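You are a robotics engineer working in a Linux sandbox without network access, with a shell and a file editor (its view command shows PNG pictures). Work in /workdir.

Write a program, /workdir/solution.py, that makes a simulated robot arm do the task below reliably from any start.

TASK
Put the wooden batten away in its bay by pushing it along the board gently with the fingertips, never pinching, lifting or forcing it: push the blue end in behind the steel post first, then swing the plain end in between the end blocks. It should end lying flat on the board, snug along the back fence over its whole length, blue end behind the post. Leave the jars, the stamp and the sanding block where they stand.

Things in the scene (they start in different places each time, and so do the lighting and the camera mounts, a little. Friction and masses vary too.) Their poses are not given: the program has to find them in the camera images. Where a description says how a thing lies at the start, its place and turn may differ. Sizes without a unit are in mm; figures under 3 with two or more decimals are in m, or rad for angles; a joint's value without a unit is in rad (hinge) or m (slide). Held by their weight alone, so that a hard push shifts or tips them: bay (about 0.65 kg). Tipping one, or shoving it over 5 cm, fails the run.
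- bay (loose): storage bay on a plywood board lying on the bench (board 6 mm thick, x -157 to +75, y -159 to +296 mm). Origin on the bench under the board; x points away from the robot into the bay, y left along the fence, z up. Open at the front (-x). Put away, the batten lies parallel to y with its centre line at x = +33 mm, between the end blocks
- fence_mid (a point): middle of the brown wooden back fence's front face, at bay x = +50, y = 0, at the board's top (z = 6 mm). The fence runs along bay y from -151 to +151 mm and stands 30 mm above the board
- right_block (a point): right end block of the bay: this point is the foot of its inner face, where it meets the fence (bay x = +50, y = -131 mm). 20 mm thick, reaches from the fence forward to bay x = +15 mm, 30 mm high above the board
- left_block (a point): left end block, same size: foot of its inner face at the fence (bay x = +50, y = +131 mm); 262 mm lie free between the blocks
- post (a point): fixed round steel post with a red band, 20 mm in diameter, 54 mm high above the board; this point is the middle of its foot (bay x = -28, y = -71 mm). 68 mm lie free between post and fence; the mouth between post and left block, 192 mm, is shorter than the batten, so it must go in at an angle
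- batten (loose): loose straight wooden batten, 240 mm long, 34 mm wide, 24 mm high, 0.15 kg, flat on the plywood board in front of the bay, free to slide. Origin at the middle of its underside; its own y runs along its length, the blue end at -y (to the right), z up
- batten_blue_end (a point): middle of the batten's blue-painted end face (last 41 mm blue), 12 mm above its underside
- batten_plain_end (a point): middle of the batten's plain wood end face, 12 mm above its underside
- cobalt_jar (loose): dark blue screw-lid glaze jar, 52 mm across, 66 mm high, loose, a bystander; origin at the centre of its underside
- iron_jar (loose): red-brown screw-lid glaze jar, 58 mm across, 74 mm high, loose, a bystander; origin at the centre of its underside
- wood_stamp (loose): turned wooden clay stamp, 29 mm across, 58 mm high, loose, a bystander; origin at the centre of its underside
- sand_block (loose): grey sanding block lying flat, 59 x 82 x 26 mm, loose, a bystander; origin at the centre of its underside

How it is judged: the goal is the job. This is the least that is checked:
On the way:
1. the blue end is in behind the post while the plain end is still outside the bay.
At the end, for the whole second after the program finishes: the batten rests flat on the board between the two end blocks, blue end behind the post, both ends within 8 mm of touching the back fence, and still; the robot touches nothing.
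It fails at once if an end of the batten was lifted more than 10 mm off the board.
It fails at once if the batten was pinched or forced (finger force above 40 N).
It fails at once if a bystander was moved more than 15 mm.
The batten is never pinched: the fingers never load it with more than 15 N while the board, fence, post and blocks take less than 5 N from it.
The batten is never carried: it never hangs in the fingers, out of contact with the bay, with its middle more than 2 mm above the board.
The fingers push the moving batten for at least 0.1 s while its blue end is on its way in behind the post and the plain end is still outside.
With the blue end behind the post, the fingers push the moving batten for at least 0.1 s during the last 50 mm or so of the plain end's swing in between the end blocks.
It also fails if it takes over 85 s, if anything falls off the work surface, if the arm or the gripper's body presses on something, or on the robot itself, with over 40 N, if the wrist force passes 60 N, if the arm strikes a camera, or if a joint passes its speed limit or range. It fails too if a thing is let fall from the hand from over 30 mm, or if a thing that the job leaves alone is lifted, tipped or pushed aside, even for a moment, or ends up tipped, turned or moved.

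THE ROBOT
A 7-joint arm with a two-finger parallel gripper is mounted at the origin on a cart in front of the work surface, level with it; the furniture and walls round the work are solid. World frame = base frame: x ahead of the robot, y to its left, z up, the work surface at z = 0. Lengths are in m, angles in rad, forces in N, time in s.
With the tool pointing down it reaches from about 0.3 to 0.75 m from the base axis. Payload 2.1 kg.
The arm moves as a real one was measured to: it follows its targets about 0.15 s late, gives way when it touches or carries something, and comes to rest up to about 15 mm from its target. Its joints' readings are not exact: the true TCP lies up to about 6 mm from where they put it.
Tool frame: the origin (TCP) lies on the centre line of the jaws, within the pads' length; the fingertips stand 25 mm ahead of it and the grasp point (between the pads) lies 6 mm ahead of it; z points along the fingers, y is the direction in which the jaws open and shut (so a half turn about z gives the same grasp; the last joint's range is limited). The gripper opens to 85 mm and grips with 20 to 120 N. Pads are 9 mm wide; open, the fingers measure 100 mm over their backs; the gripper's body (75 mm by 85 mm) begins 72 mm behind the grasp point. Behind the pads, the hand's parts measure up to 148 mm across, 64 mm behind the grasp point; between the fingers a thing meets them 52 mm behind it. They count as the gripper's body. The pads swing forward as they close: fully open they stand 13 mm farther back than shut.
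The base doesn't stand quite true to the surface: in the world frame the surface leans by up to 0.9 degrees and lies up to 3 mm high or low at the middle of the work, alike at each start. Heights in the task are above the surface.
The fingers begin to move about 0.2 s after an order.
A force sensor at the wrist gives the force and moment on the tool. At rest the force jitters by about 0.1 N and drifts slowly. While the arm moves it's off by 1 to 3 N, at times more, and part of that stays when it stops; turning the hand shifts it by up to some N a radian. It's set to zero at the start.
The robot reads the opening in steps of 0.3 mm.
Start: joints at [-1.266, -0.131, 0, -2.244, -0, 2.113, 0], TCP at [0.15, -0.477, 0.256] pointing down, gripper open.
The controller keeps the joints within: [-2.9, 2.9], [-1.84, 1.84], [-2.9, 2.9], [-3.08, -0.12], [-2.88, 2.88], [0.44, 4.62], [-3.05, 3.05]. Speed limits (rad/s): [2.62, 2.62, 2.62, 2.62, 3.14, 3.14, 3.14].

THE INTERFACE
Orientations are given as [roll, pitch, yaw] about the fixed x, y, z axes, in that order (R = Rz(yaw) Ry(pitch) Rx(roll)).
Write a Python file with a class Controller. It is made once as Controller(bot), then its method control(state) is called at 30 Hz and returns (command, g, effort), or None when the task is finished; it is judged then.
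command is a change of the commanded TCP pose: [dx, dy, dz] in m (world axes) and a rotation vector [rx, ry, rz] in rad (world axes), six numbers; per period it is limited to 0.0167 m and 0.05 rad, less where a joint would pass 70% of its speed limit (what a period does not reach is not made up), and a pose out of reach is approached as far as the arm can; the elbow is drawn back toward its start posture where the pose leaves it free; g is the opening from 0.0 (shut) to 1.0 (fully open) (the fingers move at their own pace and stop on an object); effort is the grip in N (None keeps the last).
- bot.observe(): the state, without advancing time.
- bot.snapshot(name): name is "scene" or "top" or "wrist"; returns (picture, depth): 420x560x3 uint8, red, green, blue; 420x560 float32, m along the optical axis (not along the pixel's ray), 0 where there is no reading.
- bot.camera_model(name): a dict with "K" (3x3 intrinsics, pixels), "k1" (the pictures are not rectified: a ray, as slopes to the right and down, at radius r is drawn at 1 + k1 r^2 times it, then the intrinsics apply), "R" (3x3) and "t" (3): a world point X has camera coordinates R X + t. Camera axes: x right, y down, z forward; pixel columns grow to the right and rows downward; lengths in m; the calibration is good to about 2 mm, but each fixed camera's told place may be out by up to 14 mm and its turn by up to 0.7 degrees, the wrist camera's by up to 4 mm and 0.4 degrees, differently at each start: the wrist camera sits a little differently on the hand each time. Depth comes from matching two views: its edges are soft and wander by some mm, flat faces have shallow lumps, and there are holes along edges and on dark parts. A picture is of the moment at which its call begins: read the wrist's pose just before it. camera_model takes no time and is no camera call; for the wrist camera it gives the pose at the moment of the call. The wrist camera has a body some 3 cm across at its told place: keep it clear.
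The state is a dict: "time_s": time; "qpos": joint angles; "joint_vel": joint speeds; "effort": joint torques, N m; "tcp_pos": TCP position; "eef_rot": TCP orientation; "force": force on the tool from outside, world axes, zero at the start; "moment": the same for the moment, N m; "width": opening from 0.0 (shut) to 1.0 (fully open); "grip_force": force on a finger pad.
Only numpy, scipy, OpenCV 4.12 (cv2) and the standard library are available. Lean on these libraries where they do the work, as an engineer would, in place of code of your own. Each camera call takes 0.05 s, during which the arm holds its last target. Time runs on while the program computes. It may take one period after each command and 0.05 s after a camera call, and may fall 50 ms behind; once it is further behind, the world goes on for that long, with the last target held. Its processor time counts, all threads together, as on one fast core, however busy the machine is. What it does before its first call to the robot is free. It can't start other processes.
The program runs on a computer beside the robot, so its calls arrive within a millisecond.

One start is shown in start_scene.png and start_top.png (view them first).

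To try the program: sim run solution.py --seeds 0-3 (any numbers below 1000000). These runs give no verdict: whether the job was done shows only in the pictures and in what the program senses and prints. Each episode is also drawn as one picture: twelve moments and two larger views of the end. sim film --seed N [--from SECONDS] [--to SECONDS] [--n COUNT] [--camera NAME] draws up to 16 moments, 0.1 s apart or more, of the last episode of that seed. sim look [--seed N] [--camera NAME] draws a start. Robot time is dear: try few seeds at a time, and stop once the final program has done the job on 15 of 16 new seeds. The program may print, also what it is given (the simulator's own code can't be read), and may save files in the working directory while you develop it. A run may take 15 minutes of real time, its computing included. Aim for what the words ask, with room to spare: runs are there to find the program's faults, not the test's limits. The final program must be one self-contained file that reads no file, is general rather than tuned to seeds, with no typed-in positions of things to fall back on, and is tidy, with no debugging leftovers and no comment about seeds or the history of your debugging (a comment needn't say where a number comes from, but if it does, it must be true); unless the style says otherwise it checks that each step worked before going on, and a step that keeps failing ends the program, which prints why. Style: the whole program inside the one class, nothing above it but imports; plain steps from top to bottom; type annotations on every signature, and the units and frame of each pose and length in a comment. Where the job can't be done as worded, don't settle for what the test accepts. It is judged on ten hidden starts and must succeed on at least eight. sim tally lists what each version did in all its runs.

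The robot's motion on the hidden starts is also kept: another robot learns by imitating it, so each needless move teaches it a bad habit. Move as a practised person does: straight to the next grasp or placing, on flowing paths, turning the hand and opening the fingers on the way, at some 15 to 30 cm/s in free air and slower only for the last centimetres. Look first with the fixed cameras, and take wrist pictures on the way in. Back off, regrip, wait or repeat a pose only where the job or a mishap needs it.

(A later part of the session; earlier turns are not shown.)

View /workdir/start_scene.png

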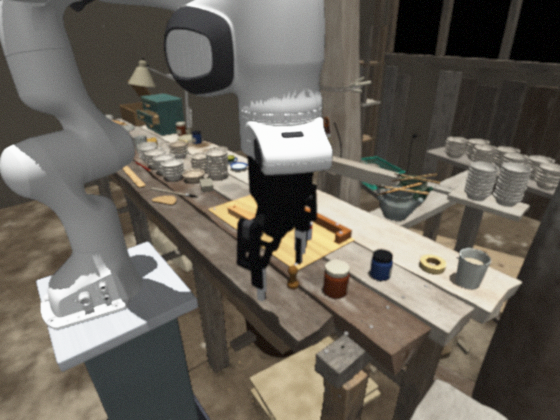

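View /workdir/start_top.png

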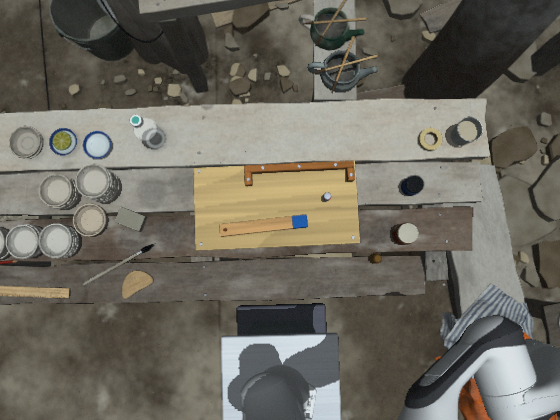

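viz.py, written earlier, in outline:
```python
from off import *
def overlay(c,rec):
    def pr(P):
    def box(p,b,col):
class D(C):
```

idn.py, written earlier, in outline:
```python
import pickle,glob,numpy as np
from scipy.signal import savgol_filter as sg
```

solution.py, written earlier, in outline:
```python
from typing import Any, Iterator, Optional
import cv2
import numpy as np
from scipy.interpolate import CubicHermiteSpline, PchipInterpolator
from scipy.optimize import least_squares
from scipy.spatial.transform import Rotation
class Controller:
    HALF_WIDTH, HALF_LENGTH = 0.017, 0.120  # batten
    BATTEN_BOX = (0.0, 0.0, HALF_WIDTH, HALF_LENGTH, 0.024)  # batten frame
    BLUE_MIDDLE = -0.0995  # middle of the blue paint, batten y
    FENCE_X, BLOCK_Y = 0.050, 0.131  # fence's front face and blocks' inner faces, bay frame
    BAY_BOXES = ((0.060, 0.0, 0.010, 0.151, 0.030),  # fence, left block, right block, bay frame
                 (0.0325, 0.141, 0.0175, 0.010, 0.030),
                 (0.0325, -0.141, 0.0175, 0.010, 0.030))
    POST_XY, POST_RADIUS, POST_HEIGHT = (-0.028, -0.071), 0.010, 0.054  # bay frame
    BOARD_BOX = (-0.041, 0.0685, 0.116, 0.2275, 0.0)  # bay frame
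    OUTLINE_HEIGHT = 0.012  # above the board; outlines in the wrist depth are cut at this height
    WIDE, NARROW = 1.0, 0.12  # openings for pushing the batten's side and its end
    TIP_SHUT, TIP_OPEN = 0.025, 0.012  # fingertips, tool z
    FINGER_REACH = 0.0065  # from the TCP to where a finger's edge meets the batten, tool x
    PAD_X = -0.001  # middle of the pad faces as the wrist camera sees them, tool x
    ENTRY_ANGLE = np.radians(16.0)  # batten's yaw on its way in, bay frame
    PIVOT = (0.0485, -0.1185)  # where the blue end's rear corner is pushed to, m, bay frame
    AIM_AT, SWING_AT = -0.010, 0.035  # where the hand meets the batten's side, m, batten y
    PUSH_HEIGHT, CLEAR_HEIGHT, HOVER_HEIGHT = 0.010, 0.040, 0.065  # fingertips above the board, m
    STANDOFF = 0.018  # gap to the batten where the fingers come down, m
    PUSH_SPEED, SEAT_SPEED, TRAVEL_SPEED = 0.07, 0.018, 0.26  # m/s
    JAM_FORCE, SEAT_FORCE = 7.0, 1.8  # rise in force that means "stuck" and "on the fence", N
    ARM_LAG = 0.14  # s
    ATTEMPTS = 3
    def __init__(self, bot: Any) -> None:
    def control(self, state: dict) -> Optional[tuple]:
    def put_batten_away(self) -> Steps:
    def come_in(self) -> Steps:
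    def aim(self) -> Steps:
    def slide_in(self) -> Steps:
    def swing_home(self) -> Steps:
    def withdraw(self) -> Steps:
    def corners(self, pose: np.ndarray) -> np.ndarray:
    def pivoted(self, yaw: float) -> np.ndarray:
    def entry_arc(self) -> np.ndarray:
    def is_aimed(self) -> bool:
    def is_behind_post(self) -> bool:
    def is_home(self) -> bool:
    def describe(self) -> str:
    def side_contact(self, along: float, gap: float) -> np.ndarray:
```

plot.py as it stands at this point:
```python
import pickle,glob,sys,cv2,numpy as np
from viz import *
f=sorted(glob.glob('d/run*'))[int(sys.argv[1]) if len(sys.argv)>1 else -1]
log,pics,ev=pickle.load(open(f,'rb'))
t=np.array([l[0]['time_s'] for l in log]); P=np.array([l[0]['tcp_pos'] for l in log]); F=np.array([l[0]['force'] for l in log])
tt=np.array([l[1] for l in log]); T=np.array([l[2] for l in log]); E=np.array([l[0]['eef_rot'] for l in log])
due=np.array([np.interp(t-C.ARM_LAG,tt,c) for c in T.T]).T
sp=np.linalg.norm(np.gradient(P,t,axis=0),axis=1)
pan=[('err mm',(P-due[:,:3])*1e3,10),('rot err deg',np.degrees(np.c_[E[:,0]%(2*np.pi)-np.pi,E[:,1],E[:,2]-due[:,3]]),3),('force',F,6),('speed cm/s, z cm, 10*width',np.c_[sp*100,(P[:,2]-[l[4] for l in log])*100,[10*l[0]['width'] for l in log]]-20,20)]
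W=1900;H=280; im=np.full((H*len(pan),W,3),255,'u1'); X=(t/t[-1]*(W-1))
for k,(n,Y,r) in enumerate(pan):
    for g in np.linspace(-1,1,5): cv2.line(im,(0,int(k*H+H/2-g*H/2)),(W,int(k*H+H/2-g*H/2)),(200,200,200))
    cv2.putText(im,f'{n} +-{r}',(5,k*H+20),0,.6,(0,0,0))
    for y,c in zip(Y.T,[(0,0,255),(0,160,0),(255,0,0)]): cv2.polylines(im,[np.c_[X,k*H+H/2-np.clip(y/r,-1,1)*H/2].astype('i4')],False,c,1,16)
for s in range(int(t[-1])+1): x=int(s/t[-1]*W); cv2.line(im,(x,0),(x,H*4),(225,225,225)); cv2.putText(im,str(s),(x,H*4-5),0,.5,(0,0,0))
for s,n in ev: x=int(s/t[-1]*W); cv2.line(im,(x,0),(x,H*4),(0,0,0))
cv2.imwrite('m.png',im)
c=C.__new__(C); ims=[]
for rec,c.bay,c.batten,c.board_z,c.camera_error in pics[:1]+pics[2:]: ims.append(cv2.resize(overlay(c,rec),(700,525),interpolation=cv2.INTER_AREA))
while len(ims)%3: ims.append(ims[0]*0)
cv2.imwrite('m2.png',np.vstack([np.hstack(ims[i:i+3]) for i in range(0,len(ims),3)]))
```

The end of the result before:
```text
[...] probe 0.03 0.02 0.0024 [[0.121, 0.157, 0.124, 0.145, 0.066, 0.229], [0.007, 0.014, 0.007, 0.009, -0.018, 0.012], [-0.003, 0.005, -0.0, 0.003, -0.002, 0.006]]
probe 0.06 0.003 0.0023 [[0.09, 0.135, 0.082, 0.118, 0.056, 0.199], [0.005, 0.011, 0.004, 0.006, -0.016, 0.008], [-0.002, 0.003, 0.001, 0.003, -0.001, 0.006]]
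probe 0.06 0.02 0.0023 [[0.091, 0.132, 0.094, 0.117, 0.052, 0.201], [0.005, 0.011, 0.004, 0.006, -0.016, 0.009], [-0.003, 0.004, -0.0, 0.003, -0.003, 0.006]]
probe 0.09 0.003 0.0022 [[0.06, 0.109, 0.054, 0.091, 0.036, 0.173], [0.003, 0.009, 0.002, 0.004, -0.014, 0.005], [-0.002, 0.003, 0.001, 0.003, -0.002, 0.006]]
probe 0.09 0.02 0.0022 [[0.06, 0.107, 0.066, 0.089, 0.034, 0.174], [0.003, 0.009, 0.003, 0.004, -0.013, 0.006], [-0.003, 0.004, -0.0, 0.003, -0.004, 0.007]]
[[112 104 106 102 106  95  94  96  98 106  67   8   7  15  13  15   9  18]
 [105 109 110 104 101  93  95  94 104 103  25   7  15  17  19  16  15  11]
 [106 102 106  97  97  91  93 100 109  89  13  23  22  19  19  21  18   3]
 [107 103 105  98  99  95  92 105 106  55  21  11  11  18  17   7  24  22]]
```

```bash
cd /workdir; cat > v4.py <<'E'
import pickle,glob,cv2,numpy as np
from scipy.spatial.transform import Rotation as Ro
exec(open('v2.py').read().split('def cloud')[1].split('ims=')[0].join(['def cloud','']))
log,pics,ev=pickle.load(open(sorted(glob.glob('d/run*'))[0],'rb'))
out,_=pickle.load(open(sorted(glob.glob('d/probe*'))[-1],'rb'))
rows=[]
for n,st,m,im,d in [pics[1][0],pics[2][0],out[2]]:
    R=Ro.from_euler('xyz',st['eef_rot']).as_matrix()
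    P=((cloud(m,d)-st['tcp_pos'])@R)*1000; ok=(d>0)&(d<.215); C=im[ok]; P=P[ok]
    A=np.full((500,1000,3),255,'u1')
    for p,c in zip(P,C):
        if -60<p[2]<40:
            c=tuple(int(min(255,int(x)*2)) for x in c[::-1])
            cv2.circle(A,(int(350+p[1]*5),int(300+p[2]*5)),1,c,-1); cv2.circle(A,(int(850+p[0]*5),int(300+p[2]*5)),1,c,-1)
    w=st['width']*42.5
    for y in(-w,w): cv2.line(A,(int(350+y*5),0),(int(350+y*5),500),(0,0,255))
    for x in(-4.5,4.5): cv2.line(A,(int(850+x*5),0),(int(850+x*5),500),(0,0,255))
    for z in(12,25): cv2.line(A,(0,300+z*5),(1000,300+z*5),(255,0,0))
    dd=cv2.applyColorMap(np.clip((d-.1)/.15*255,0,255).astype('u1'),cv2.COLORMAP_TURBO); dd[d==0]=0
    rows.append(np.hstack([A,cv2.resize(np.vstack([im[265:365,60:460,::-1],dd[265:365,60:460]]),(1000,500),interpolation=0)]))
cv2.imwrite('m.png',np.vstack(rows))
E
python3 v4.py
```

View /workdir/m.png

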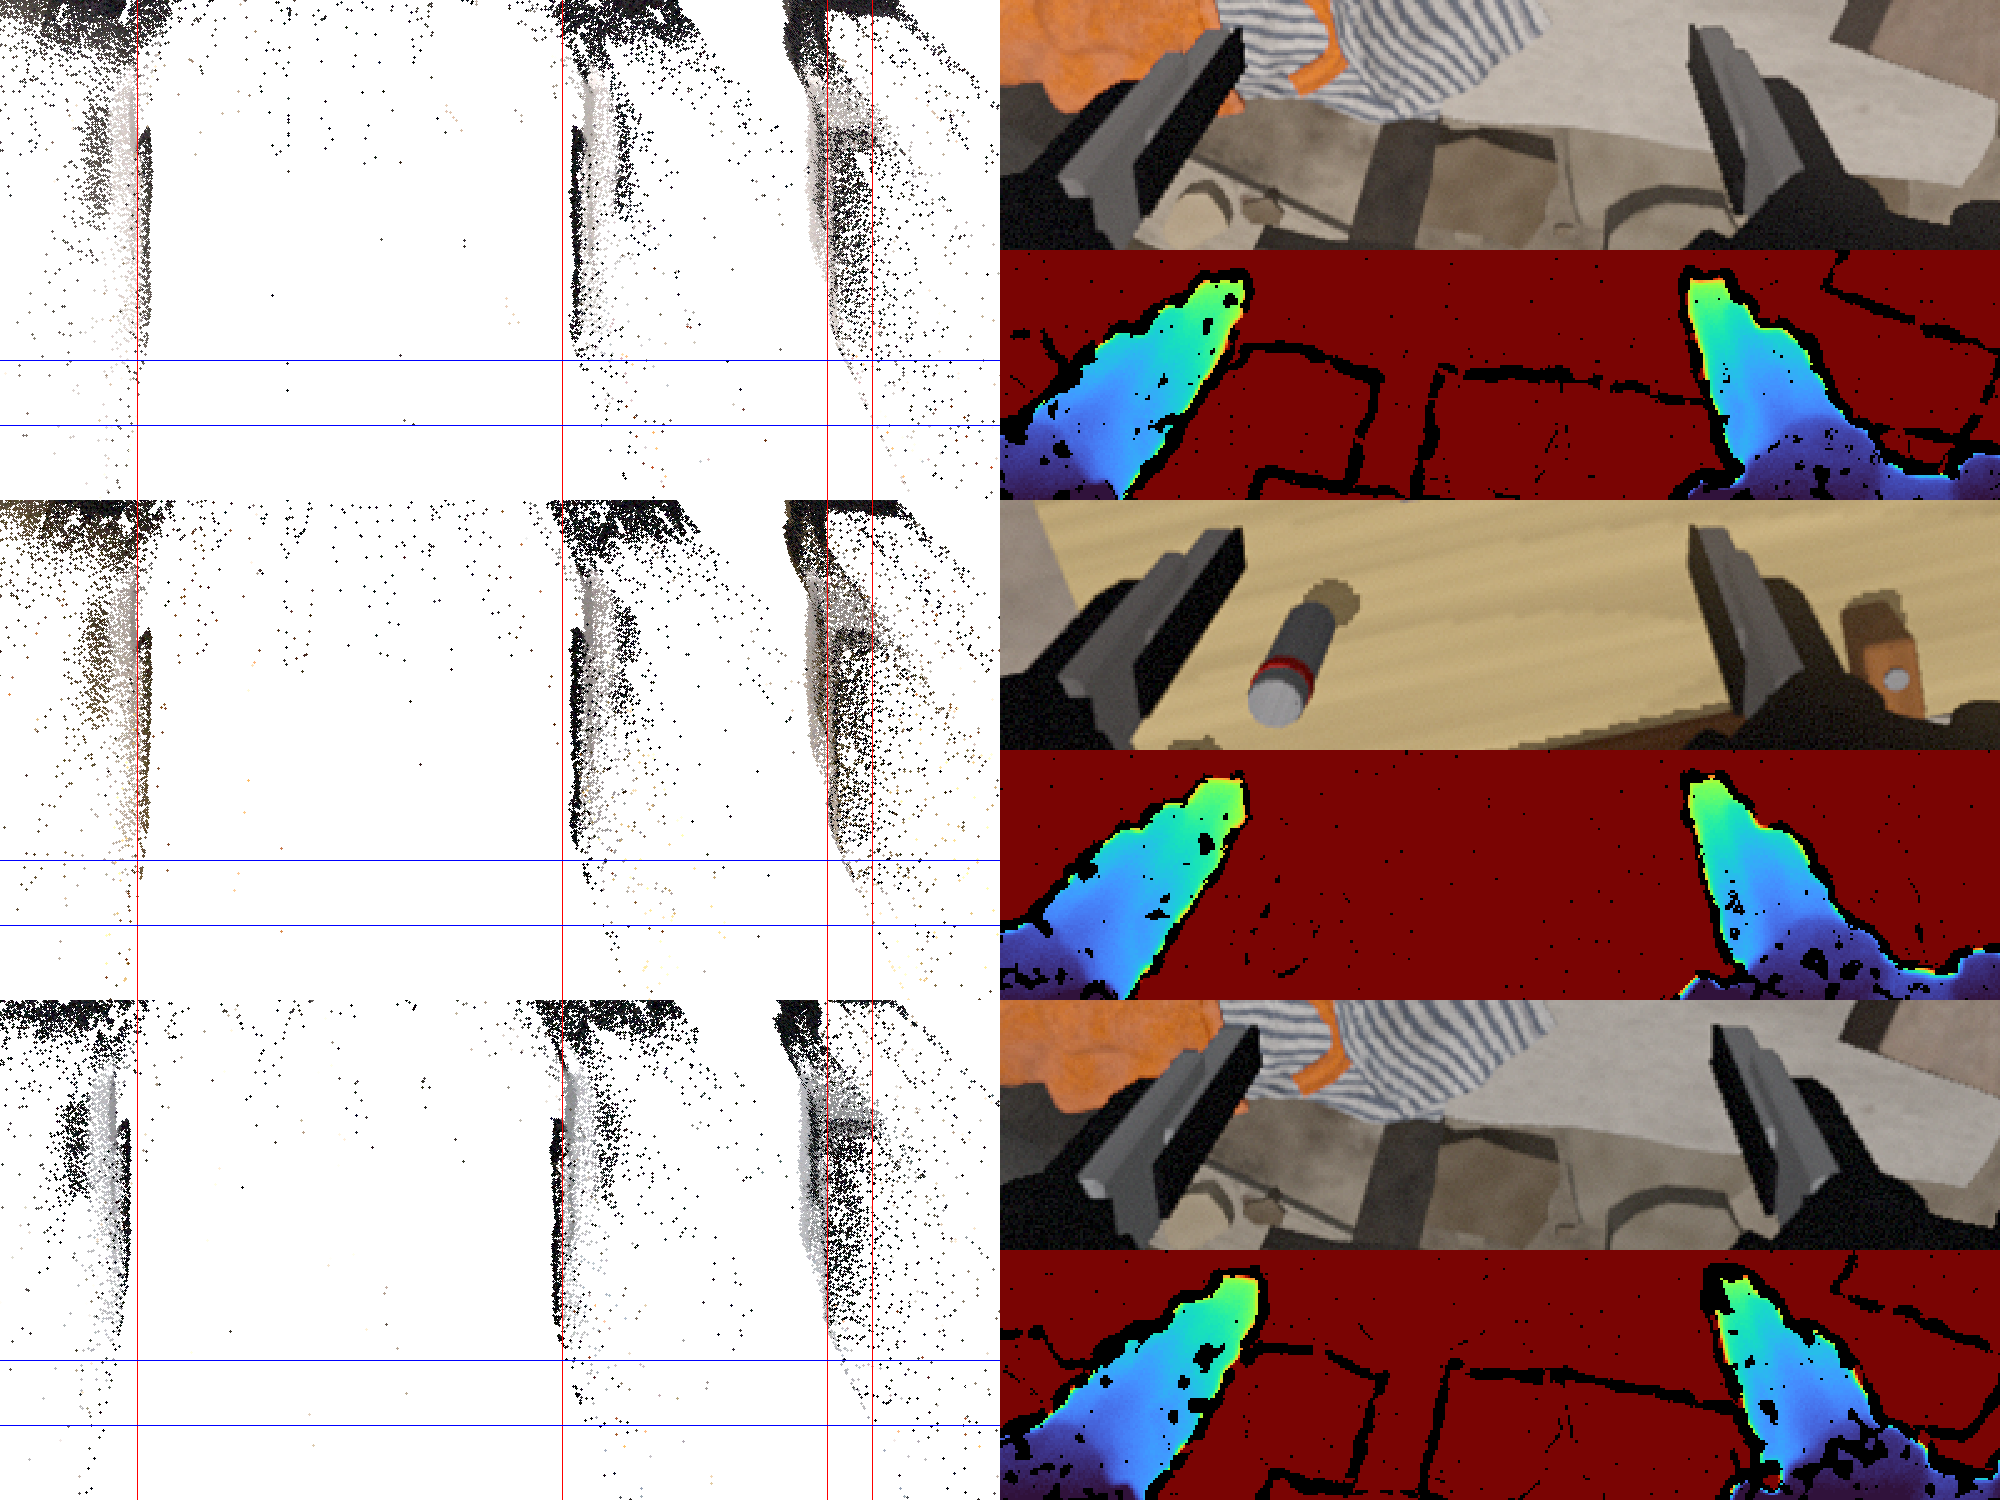

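```bash
cd /workdir; cat > t1.py <<'E'
from viz import *
from scipy.spatial.transform import Rotation as Ro
from scipy.optimize import least_squares
log,pics,ev=pickle.load(open(sorted(glob.glob('d/run*'))[0],'rb'))
out,_=pickle.load(open(sorted(glob.glob('d/probe*'))[-1],'rb'))
for n,st,m,im,d in [pics[1][0],pics[2][0],pics[3][0],pics[4][0],out[2],out[3]]:
    R=Ro.from_euler('xyz',st['eef_rot']).as_matrix(); d=d[::2,::2]; ok=(d>0)&(d<.25)
    P=((C.pixel_rays(m)[ok]*d[ok,None]-m['t'])@m['R']-st['tcp_pos'])@R*1e3
    P=P[(abs(P[:,0])<14)&(abs(P[:,2]+13)<13)]; r=[]
    for s in(-1,1):
        Q=P[abs(P[:,1]-s*46)<10]; e=np.percentile(s*Q[:,1],15); pad=Q[abs(s*Q[:,1]-e)<.8]
        r.append([len(Q),len(pad),s*e,np.median(pad[:,0]),np.percentile(Q[:,0],10)])
    print(np.ravel(r).round(1),np.mean(r,0)[2:].round(2))
b=Bot(0); b.cur={'wrist':pics[1][0]}; c=D(b)
for rec,c.bay,c.batten,c.board_z,c.camera_error in pics[2:]:
    b.cur['wrist']=rec; c.look(); f,l=c.ol; g=np.r_[c.bay,c.batten]; m=rec[2]; eye=(-m['R'].T@m['t'])[:2]
    def F(x): return np.r_[np.minimum(*c.outline_distances(x[:6],eye+(f-eye)*(1+x[6]),l))-x[7],(x[:6]-g)*.05,x[6]*.003]
    s=least_squares(F,np.r_[g,0,0],loss='cauchy',f_scale=.001); print(len(f),s.x[6:]*1e3,(s.x[:6]-g)*1e3,np.median(abs(s.fun))*1e3)
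E
python3 t1.py
cat > armsim.py <<'E'
import numpy as np,sys,importlib
from idn import fk
from scipy.spatial.transform import Rotation as Ro
import solution
TOOL=.107+.1664
a=np.array([.011,.014,.010,.015,.008,.016,.006]);b=np.array([.125,.145,.11,.15,.11,.2,.13]);f=np.array([.002,.006,.005,.005,.02,.006,.02])
Q0=np.array([-1.266,-.131,0,-2.244,0,2.113,0])
class Arm:
    def __init__(s,fs=1):
        s.q=Q0.copy();s.v=np.zeros(7);s.qc=Q0.copy();s.qd=Q0.copy();s.t=0;s.f=f*fs
        s.p,_,T=fk(s.q,TOOL); s.R=Ro.from_matrix(T[:3,:3])
    def observe(s):
        p,_,T=fk(s.q,TOOL); return dict(time_s=s.t,qpos=s.q.copy(),joint_vel=s.v.copy(),tcp_pos=p,eef_rot=Ro.from_matrix(T[:3,:3]).as_euler('xyz'),force=np.zeros(3),width=1)
    def camera_model(s,n): return dict(K=np.eye(3),k1=0)
    def adv(s,T):
        n=int(round(T*600)); q0=s.qd.copy()
        for i in range(n):
            s.qd=q0+(s.qc-q0)*min(1,(i+1)/20); s.hist=(getattr(s,'hist',[])+[s.qd])[-10:]
            u=s.hist[0]-s.q-b*s.v; v=s.v+u/a/600; s.v=np.sign(v)*np.maximum(abs(v)-s.f/a/600,0); s.q=s.q+s.v/600
        s.t+=T
    def step(s,c):
        s.p=s.p+c[:3]; s.R=Ro.from_rotvec(c[3:])*s.R
        for i in range(2):
            p,J,T=fk(s.qc,TOOL); Ji=np.linalg.pinv(J); n=np.zeros(7); n[2]=-.03*s.qc[2]
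            s.qc=s.qc+Ji@np.r_[s.p-p,(s.R*Ro.from_matrix(T[:3,:3]).inv()).as_rotvec()]+(np.eye(7)-Ji@J)@n
        s.adv(1/30)
def run(base,bay=(.58,-.09,.18),rel=(-.09,.1,-.03),fs=1,**kw):
    class S(base):
        def survey_from_above(s): s.bay=np.array(bay); s.batten=s.compose(s.bay,rel); s.board_z=.006; s.ev=[]
        def calibrate_wrist_camera(s): pass
        def look(s,*a,**k): s.bot.adv(.05); s.state=s.bot.observe(); return True
        def is_home(s): return True
        def push(s,c,tr,*a,**k):
            s.ev.append((s.now(),'p')); yield from super().push(c,tr,*a,**k); s.ev.append((s.now(),'e')); s.batten=s.compose(s.bay,tr[-1])
    for k,v in kw.items(): setattr(S,k,v)
    A=Arm(fs); c=S(A); log=[]
    while 1:
        st=A.observe(); r=c.control(st); log.append((st,c.past_times[-1],c.past_targets[-1],c.sent_pos,c.board_z))
        if r is None: return log,c
        A.step(r[0])
if __name__=='__main__':
    import pickle; log,c=run(solution.Controller); pickle.dump((log,[],c.ev),open('d/asim.pkl','wb'))
E
sed -i "s#^f=sorted.*#f='d/asim.pkl' if sys.argv[1:]==['a'] else sorted(glob.glob('d/run*'))[int(sys.argv[1]) if len(sys.argv)>1 else -1]#; s#^c=C.__new__#if not pics: sys.exit()\nc=C.__new__#" plot.py; python3 armsim.py; python3 plot.py a
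```

View /workdir/m.png

```text
[223.   59.  -40.5  -2.2  -7.6 284.   99.   45.   -0.3  -6.9] [ 2.23 -1.24 -7.24]
[219.   62.  -40.5  -1.8  -7.9 296.   99.   45.   -0.4  -7.2] [ 2.22 -1.08 -7.53]
[228.   62.  -40.7  -2.2  -7.7 291.  107.   45.   -0.2  -7.2] [ 2.14 -1.22 -7.47]
[235.   62.  -40.5  -2.1  -7.8 291.   96.   44.7   0.2  -7.2] [ 2.13 -0.94 -7.52]
[196.   53.  -44.6  -2.5  -9.3 251.   82.   41.2  -1.2  -8.2] [-1.72 -1.86 -8.78]
[216.   64.  -44.6  -2.5  -8.9 276.  103.   41.3  -1.8  -8.6] [-1.68 -2.18 -8.75]
243 [ 2.0111 -0.5176] [-0.0722  0.1429 -0.6979  0.1327 -0.207  -0.2859] 0.4822958036271326
389 [ 2.1906 -0.5106] [0.9609 0.1136 0.0701 0.1666 0.539  0.5177] 0.40457748559619483
346 [-453.0187  -10.2696] [  0.       0.       0.     -49.1195 -64.5571   1.3662] 0.22026612253917865
225 [-428.3608   -9.6946] [-96.0575  -0.7279  -1.2567 -29.5634 -52.5253   1.7957] 0.19565831321965815
249 [ 8.9079 -0.3371] [ 2.7969  0.1427 16.8681  0.0062  1.1358  0.2394] 0.2511845685996368
379 [-40.8144  -1.4598] [-5.0066 -6.6727 -0.649  -1.2024 -3.0088 -2.1564] 0.32440724278901595
245 [-3.2182 -0.4321] [-1.1534  0.3031  2.8897 -0.4315 -0.2232 -0.4935] 0.3817011872014721
262 [ 4.972  -0.5618] [ 0.9185  0.0372 -4.0977 -0.0392  0.0172 -0.0699] 0.4617363883476114
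Put away: blue end 5.0 mm and plain end 5.0 mm off the fence, 1.5 mm off centre
```

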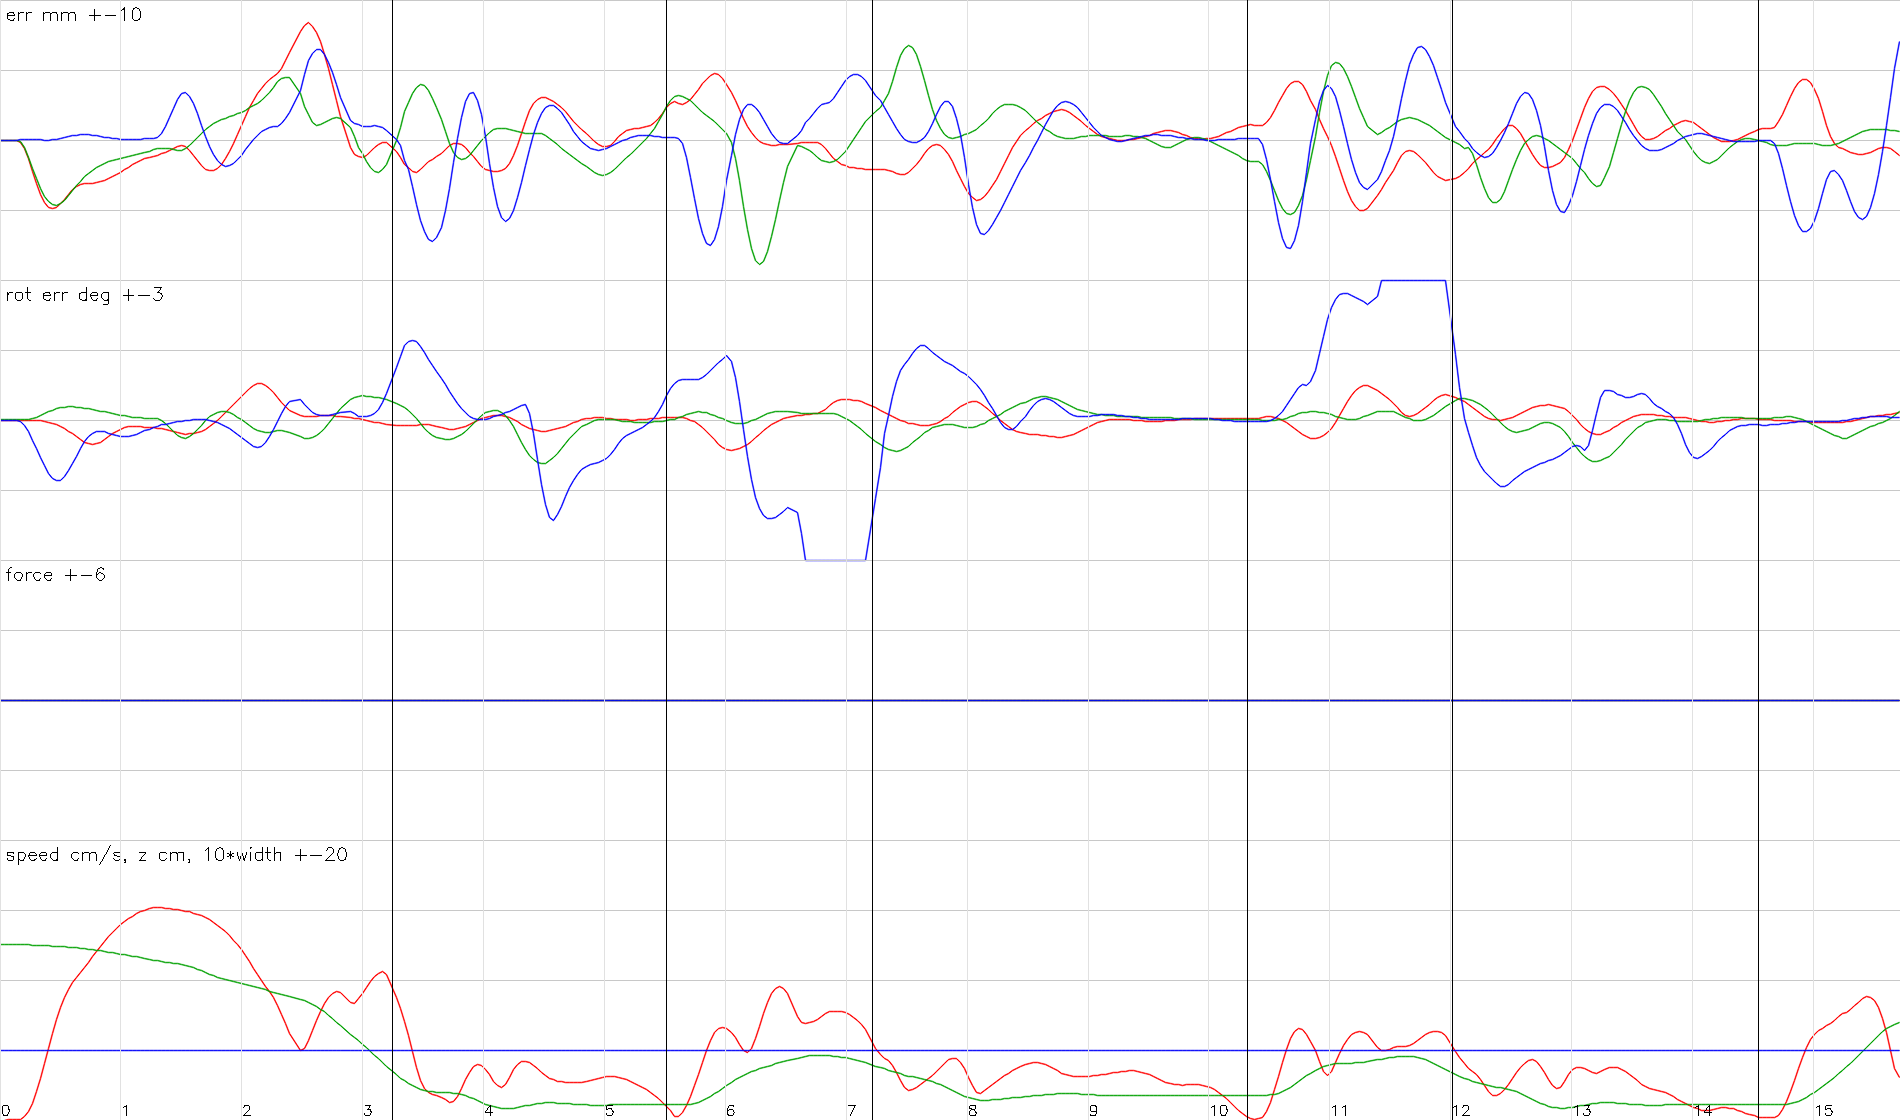

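```bash
cd /workdir; cat > fitarm.py <<'E'
import pickle,glob,numpy as np
from scipy.spatial.transform import Rotation as Ro
from scipy.optimize import differential_evolution as de
from idn import fk
from armsim import TOOL,Q0
from solution import Controller as C
np.set_printoptions(precision=4,suppress=True,linewidth=200)
log,pics,ev=pickle.load(open(sorted(glob.glob('d/run*'))[0],'rb'))
log=log[:-1]
tt=np.array([0]+[l[1] for l in log]); T=np.array([np.r_[log[0][0]['tcp_pos'],log[0][0]['eef_rot'][2]]]+[l[2] for l in log])
R=Ro.from_euler('xyz',log[0][0]['eef_rot']); trim=np.zeros(3); qc=Q0.copy(); QC=[]
for l in log:
    st=l[0]; due=np.interp(l[1]-.14,tt,T[:,3]); e=(C.tool_down(due)*Ro.from_euler('xyz',st['eef_rot']).inv()).as_rotvec()
    trim=np.clip(trim+.11*e,-.06,.06); R=Ro.from_rotvec(C.capped((Ro.from_rotvec(trim+.5*e)*C.tool_down(l[2][3])*R.inv()).as_rotvec(),.049))*R
    qc=qc+0
    for i in range(6):
        p,J,M=fk(qc,TOOL); Ji=np.linalg.pinv(J)
        qc=qc+Ji@np.r_[l[3]-p,(R*Ro.from_matrix(M[:3,:3]).inv()).as_rotvec()]+(np.eye(7)-Ji@J)@(st['qpos']+.15*st['joint_vel']-qc)
    QC.append(qc)
QC=np.array(QC); t=np.array([l[0]['time_s'] for l in log]); Q=np.array([l[0]['qpos'] for l in log]); tc=tt[1:]
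g=np.arange(t[1],t[-1],.005)
for j in range(7):
    def cost(x):
        a,b,f,d,o=x; U=np.interp(g[:,None]-d,tc,QC[:,j])+o; q=np.full(a.shape,Q[1,j]); v=0*q; out=[]
        for u in U:
            v=v+(u-q-b*v)/a*.005; v=np.sign(v)*np.maximum(abs(v)-f/a*.005,0); q=q+v*.005; out.append(q)
        return np.sqrt(((np.array(out)-np.interp(g,t,Q[:,j])[:,None])**2).mean(0))
    r=de(cost,[(.002,.03),(.03,.3),(0,.04),(0,.12),(-.01,.01)],vectorized=True,updating='deferred',maxiter=40,polish=False,seed=0); print(j+1,r.x,r.fun)
E
python3 fitarm.py
```

```text
1 [0.0081 0.157  0.0094 0.0012 0.0019] 0.006279471601224123
2 [0.0147 0.1164 0.0211 0.0732 0.004 ] 0.005190728938005171
3 [ 0.0076  0.1276  0.005   0.0343 -0.0002] 0.008091333450334753
4 [ 0.0122  0.2488  0.003   0.0654 -0.0019] 0.007916714292375504
5 [0.0038 0.226  0.0211 0.0002 0.0055] 0.004899011779390644
6 [ 0.0066  0.0855  0.0243  0.1195 -0.0043] 0.006141934948073421
7 [ 0.0069  0.151   0.0244  0.0755 -0.    ] 0.010330330328554325
```

```bash
cd /workdir; sed -i '/^for j in range(7)/,$d' fitarm.py; cat >> fitarm.py <<'E'
import cv2
V=np.array([l[0]['joint_vel'] for l in log]); Ef=np.array([l[0]['effort'] for l in log])
W=1900;H=230; im=np.full((H*5,W,3),255,'u1'); X=t/t[-1]*(W-1)
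for k,j in enumerate((0,1,3,5,6)):
    e=np.interp(t-.16,tc,QC[:,j])-Q[:,j]
    cv2.line(im,(0,k*H+H//2),(W,k*H+H//2),(0,0,0)); cv2.line(im,(0,k*H),(W,k*H),(200,200,200))
    for y,c in((e/.04,(0,0,255)),(np.tanh(V[:,j]/.1),(0,160,0))): cv2.polylines(im,[np.c_[X,k*H+H/2-np.clip(y,-1,1)*H/2].astype('i4')],False,c,1,16)
cv2.imwrite('m.png',im)
E
python3 fitarm.py
```

View /workdir/m.png

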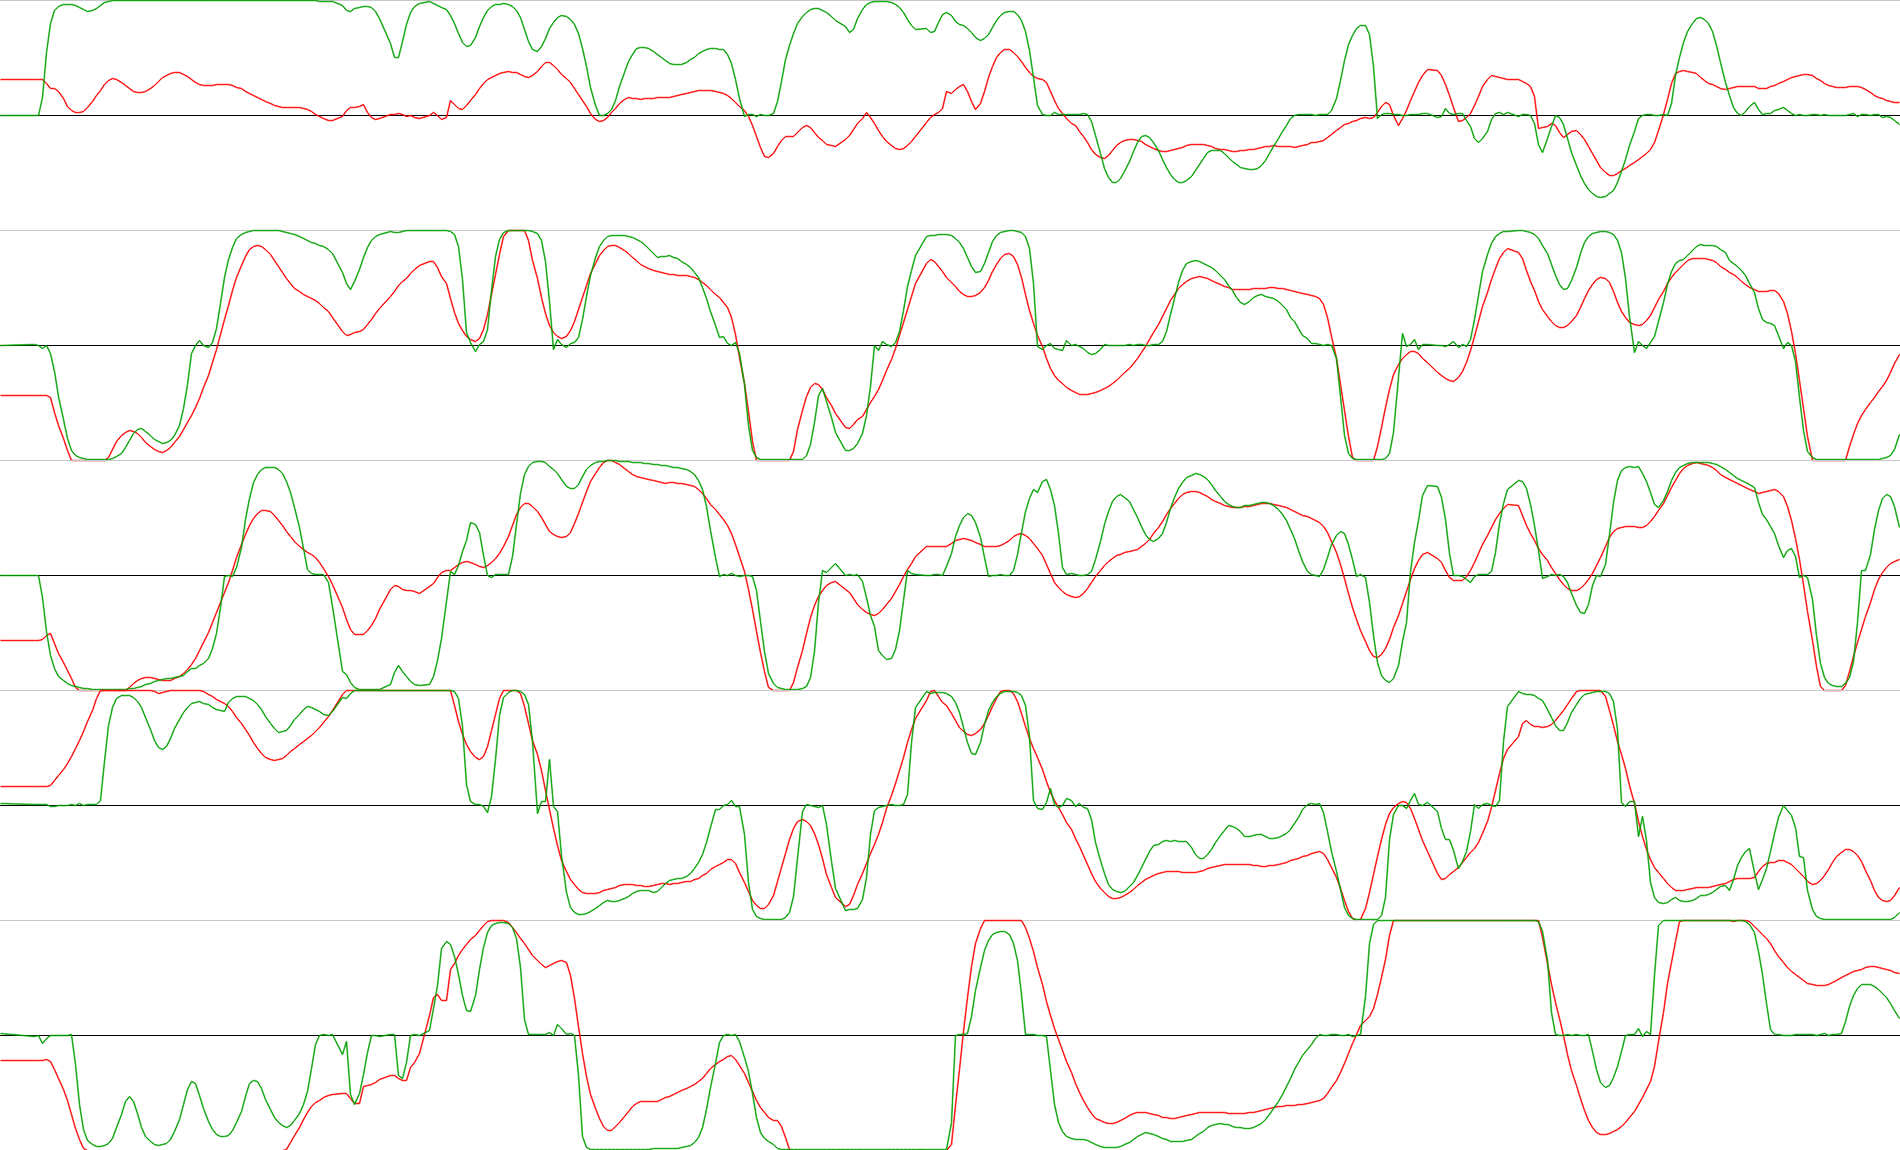

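```bash
cd /workdir; sed -i '/^import cv2/,$d' fitarm.py; cat >> fitarm.py <<'E'
V=np.array([l[0]['joint_vel'] for l in log]); A_=np.gradient(V,t,axis=0); Js=np.array([fk(q,TOOL)[1] for q in Q])
keep=slice(12,None)
for kx,kr in((400,15),(750,15),(1500,15),(0,0)):
  K=np.diag([40,30,50,25,35,25,10])+Js.transpose(0,2,1)@np.diag([kx]*3+[kr]*3)@Js; Ki=np.linalg.inv(K)
  for d in(.03,.06,.09):
    e=np.array([np.interp(t-d,tc,c) for c in QC.T]).T-Q; y=(Js@e[...,None])[...,0]*[1,1,1,.2,.2,.1]; Jw=Js*np.array([1,1,1,.2,.2,.1])[:,None]
    A=np.concatenate([Jw@Ki*np.tanh(V/.01)[:,None],Jw@Ki*V[:,None],Jw@V[...,None],Jw@A_[...,None]],2)
    x=np.linalg.lstsq(A[keep].reshape(-1,16),y[keep].ravel(),rcond=None)[0]; print(kx,d,((A@x-y)[keep].std(0)*1e3).round(1),x.round(2))
E
python3 fitarm.py
```

```text
400 0.03 [3.7 3.1 3.3 1.7 1.6 1.9] [ 0.83  1.47  1.16  0.59  1.07  0.85  0.39  3.74 -0.06  5.31  1.29  3.88  2.87  2.07  0.11  0.01]
400 0.06 [3.1 2.4 2.6 1.6 1.4 1.7] [0.76 1.26 1.04 0.62 1.01 0.8  0.4  2.66 0.89 4.7  1.46 4.04 3.01 1.89 0.09 0.01]
400 0.09 [2.8 2.  2.4 1.5 1.4 1.6] [0.7  1.08 0.91 0.63 0.96 0.77 0.4  1.77 1.73 4.45 1.65 4.08 3.11 1.75 0.06 0.01]
750 0.03 [3.7 2.8 3.3 1.7 1.8 1.6] [ 0.9   1.99  2.36  0.5   1.06  0.82  0.44  7.79  0.98 -1.38  1.54  4.1   3.54  2.16  0.11  0.01]
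750 0.06 [3.2 2.1 2.6 1.6 1.6 1.4] [ 0.85  1.7   2.13  0.56  0.99  0.79  0.44  5.66  2.27 -1.68  1.6   4.4   3.68  1.96  0.09  0.01]
750 0.09 [2.9 1.7 2.2 1.5 1.6 1.4] [ 0.79  1.44  1.92  0.6   0.94  0.76  0.44  3.88  3.39 -1.59  1.69  4.52  3.77  1.8   0.07  0.01]
1500 0.03 [4.  2.7 3.4 1.6 2.1 1.4] [  0.67   2.9    4.23   0.21   1.     0.76   0.46  13.88   2.88 -17.58  -0.25   3.73   5.07   2.03   0.12   0.01]
1500 0.06 [3.5 2.  2.6 1.4 1.9 1.3] [  0.74   2.49   3.9    0.29   0.93   0.74   0.46   9.98   4.88 -16.23  -0.44   4.25   5.26   1.84   0.1    0.01]
1500 0.09 [3.2 1.6 2.3 1.3 1.8 1.3] [  0.78   2.11   3.58   0.35   0.88   0.72   0.46   6.65   6.6  -14.69  -0.56   4.54   5.37   1.68   0.08   0.01]
0 0.03 [4.5 2.4 3.8 1.6 2.2 1.3] [ 0.07  0.13  0.23  0.12  0.6   0.14  0.24 -0.87  0.47 -1.97  0.2   1.4   2.42  0.47  0.15  0.01]
0 0.06 [3.8 1.6 3.  1.6 2.  1.2] [ 0.07  0.12  0.21  0.11  0.55  0.16  0.23 -1.16  0.61 -2.08  0.3   1.72  2.44  0.38  0.13  0.01]
0 0.09 [3.3 1.2 2.6 1.6 1.8 1.2] [ 0.07  0.1   0.18  0.11  0.5   0.17  0.23 -1.41  0.72 -2.15  0.39  1.94  2.46  0.29  0.11  0.01]
```

```bash
cd /workdir; cat > t2.py <<'E'
import pickle,glob,numpy as np,sys
np.set_printoptions(precision=1,suppress=True,linewidth=200)
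log,pics,ev=pickle.load(open(sorted(glob.glob('d/run*'))[-1],'rb'))
t=np.array([l[0]['time_s'] for l in log]); P=np.array([l[0]['tcp_pos'] for l in log]); tt=np.array([l[1] for l in log]); S=np.array([l[3] for l in log])
e=np.array([np.interp(t-.16,tt,c) for c in S.T]).T-P; v=np.gradient(P,t,axis=0)
for i in range(10,len(t),6): print(round(t[i],2),e[i]*1e3,v[i]*100,np.array(log[i][0]['force']))
E
python3 t2.py
```

```text
0.57 [-0.7  7.   4.8] [13.1 12.3 -1.4] [1.7 0.7 0.2]
0.78 [-0.2  6.   3.5] [ 7.2 13.6  1.5] [-0.   0.3 -0.8]
0.98 [ 5.1  3.9 -0.5] [20.3 18.2 -4.4] [0.7 0.1 0.2]
1.18 [0.9 1.2 2.7] [16.  16.7 -3.5] [ 0.4  1.  -1.4]
1.38 [3.  4.  2.7] [17.3 19.8 -1.3] [0.9 1.1 0.7]
1.58 [3.2 2.1 0.2] [18.4 22.8 -4.4] [ 1.6  2.3 -1. ]
1.78 [ 6.2 -0.6 -2. ] [13.9 18.2 -2.4] [ 0.3  2.4 -0.2]
1.98 [11.8  1.  -4.3] [15.5 20.5 -6.6] [0.9 2.6 0.5]
2.17 [11.  -0.7 -2.5] [13.9 18.  -5.1] [ 2.7  4.  -0.5]
2.38 [ 8.2 -0.7 -1.9] [ 7.9 15.4 -5. ] [1.5 2.9 0.7]
2.58 [ 6.8 -2.1 -2.2] [ 4.2 13.5 -4.9] [ 1.4  4.  -0.4]
2.82 [ 2.8 -1.1 -5.2] [-2.4  6.8 -7.8] [1.5 2.7 1.2]
3.02 [ 5.  -1.4 -5.7] [ -4.7   6.4 -15.5] [1.1 3.2 0.2]
3.28 [ 6.4 -0.3 -7. ] [ -1.7   4.6 -13.7] [1.6 2.7 0.4]
3.52 [ 7.4 -0.8 -6.4] [ -2.2   9.  -14.8] [-0.7  4.8 -1.1]
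3.72 [ 7.7 -3.6  1.5] [ 1.3 -4.8 -1.6] [ 1.   4.4 -1.5]
3.92 [ 4.8  1.8 -1.6] [-0.3  1.7 -0.9] [0.7 3.  0.4]
4.12 [  8.3  -1.  -11. ] [ -0.5   1.7 -10.4] [0.6 4.  0.4]
4.32 [10.9 -1.  -2.1] [ 8.  -2.2 -2.1] [ 0.3  3.2 -1.2]
4.53 [1.7 0.9 1. ] [5.9 3.5 3.1] [1.5 3.4 0.5]
4.72 [ 2.5 -2.8 -3.2] [ 3.2 -0.4  1.2] [ 0.1  4.  -0. ]
4.92 [ 5.3 -1.5 -6.1] [ 7.8 -0.7 -0.7] [-0.7  3.6  1.3]
5.12 [ 3.8 -0.7 -5.5] [ 6.  2. -1.] [0.  3.3 2. ]
5.32 [ 3.5 -2.6 -4.4] [5.2 0.1 0.2] [-0.6  4.2  1. ]
5.52 [ 3.6 -2.5 -4.2] [ 4.4 -0.1  0.1] [-0.3  4.1  1.8]
5.72 [ 2.1 -1.9 -3.7] [ 0.9 -0.  -0.5] [-0.5  4.1  1.5]
5.92 [-0.6 -1.5 -0.1] [-0.1 -1.  -0.1] [-0.   4.6 -0.1]
6.12 [-10.2  -0.1  14.6] [-0.7 -3.3 12.6] [ 0.8  4.6 -1.5]
6.32 [-15.6   4.8   8.6] [-8.8  2.9 14.3] [0.3 3.2 0.2]
6.52 [-6.6  6.4  1.2] [-4.3 17.5  1.6] [-0.5  3.7  0.3]
6.72 [-4.5  1.2  7.9] [-0.2 13.2  4.5] [-0.8  4.3 -0. ]
6.98 [-8.4  6.1  4.1] [-3.4 17.2  2.1] [-1.8  4.4  1.1]
7.18 [-2.6  0.6 -0.3] [-7.8 15.5 -3.1] [-3.2  6.5 -0.4]
7.38 [ 6.6  1.9 -4.8] [-0.7  6.9 -3.8] [-3.5  4.1  0.7]
7.62 [ 8.3  4.7 -4.3] [-0.5  7.3 -6.8] [-4.1  4.  -0.4]
7.82 [ 9.8 -1.2 -1.7] [ 2.7 -1.8 -2. ] [-4.   5.3  0.6]
8.02 [ 7.7  2.9 -7. ] [ 0.4 -2.8 -7.7] [-3.4  4.1  1. ]
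8.22 [ 9.8  2.2 -4.1] [ 0.6  0.8 -8. ] [-4.1  4.8 -1.1]
8.43 [ 6.1 -1.6  3.9] [ 8.  -5.5  3.5] [-3.4  4.3  0.1]
8.62 [-1.8 -2.3  4.4] [ 1.  -4.9 -0.2] [-3.9  5.1  0. ]
8.82 [-2.2 -3.5  5.7] [ 1.6 -7.6  0.3] [-3.9  4.5 -0.3]
9.02 [-1.4 -0.8  5.3] [ 3.2 -6.7  1.9] [-3.6  3.7 -0.7]
9.22 [-0.6 -0.5  1.9] [ 1.3 -4.2  0.7] [-3.1  4.9  0. ]
9.43 [ 2.6 -1.3 -1.7] [ 3.  -7.4  0.5] [-4.   4.9 -0.4]
9.62 [ 3.3  0.2 -3.9] [ 4.3 -5.1 -0.5] [-4.1  4.6  2.5]
9.82 [ 2.3 -1.3 -4.1] [ 2.4 -4.4 -1. ] [-3.8  5.4  2.2]
10.02 [ 2.3 -1.8 -3.5] [ 2.4 -5.7  0.2] [-3.8  5.1  1.6]
10.22 [ 2.4 -0.5 -3.5] [ 2.2 -3.5  0. ] [-3.6  4.7  1.8]
10.42 [ 1.9 -1.1 -3.6] [ 0.8 -0.9 -0.1] [-3.9  5.1  2.5]
10.62 [ 1.2 -1.3 -3.5] [0. 0. 0.] [-3.7  5.4  2.2]
10.82 [-3.6  4.2  8.9] [1.1 2.9 5.9] [-3.5  4.2 -1. ]
11.02 [-11.3   2.9  11.5] [-1.4  4.2 17.3] [-3.7  4.6  0.6]
11.22 [-7.5 -3.1 -1.7] [ -4.8 -12.   -0.2] [-3.6  5.9  1.5]
11.42 [1.2 2.7 2.9] [  2.9 -10.7   2.1] [-3.1  3.9 -1.2]
11.68 [-4.1 -0.3  4.1] [-0.1 -8.5  0.6] [-1.8  5.5  0.2]
11.88 [-2.5  0.5 -1.1] [ -2.1 -14.5  -1.2] [-2.   4.8  1.1]
12.08 [ 7.6  1.2 -6.5] [-2.8 -6.4 -8.8] [ 0.   5.  -0.7]
12.32 [ 9.7 -1.8 -3.8] [ 2.6 -5.4 -7.4] [ 1.2  3.5 -0.4]
12.52 [ 6.6  0.8 -1.1] [ 0.4 -0.5 -3. ] [0.2 4.1 0.3]
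12.72 [ 5.2  0.9 -5.2] [-0.2  2.1 -5.9] [0.1 3.8 1.2]
12.92 [ 8.8 -0.3 -6. ] [  0.3   0.  -10.2] [0.8 4.3 0.3]
13.12 [9.2 1.2 1.9] [9.3 1.6 4.3] [ 0.2  4.5 -0.5]
13.32 [ 1.8  1.8 -2.2] [1.4 3.4 1. ] [0.7 4.3 0.3]
13.52 [ 4.2  4.4 -4.8] [ 3.7  3.  -0.3] [-1.4  2.5  2.2]
13.72 [ 4.9  3.  -5.5] [ 6.5  6.3 -0.3] [-0.5  3.   2. ]
13.92 [ 3.4 -1.  -4.5] [ 2.7  0.6 -1.1] [-0.9  4.1  2.4]
14.12 [ 3.3 -0.1 -2.5] [1.9 0.5 0.1] [-0.5  3.4  1.5]
14.32 [ 5.4  0.7 -1.2] [0.9 0.3 0.4] [-1.1  3.  -0.8]
14.52 [-2.  -0.7  9.9] [ 1.2 -0.1  5.3] [-0.1  3.9 -1.8]
14.72 [-15.8  -2.   12.6] [-4.9 -1.2 18.4] [ 1.3  3.5 -0.1]
14.92 [-11.9  -1.8   5.1] [-3.5  0.6 16.8] [0.2 3.3 0.1]
15.12 [-6.6 -2.7  5.9] [-0.1  0.1 15.2] [0.5 3.5 0.3]
15.32 [-4.6 -3.4  0.2] [-0.9 -0.5  4.6] [1.  3.6 1.2]
```

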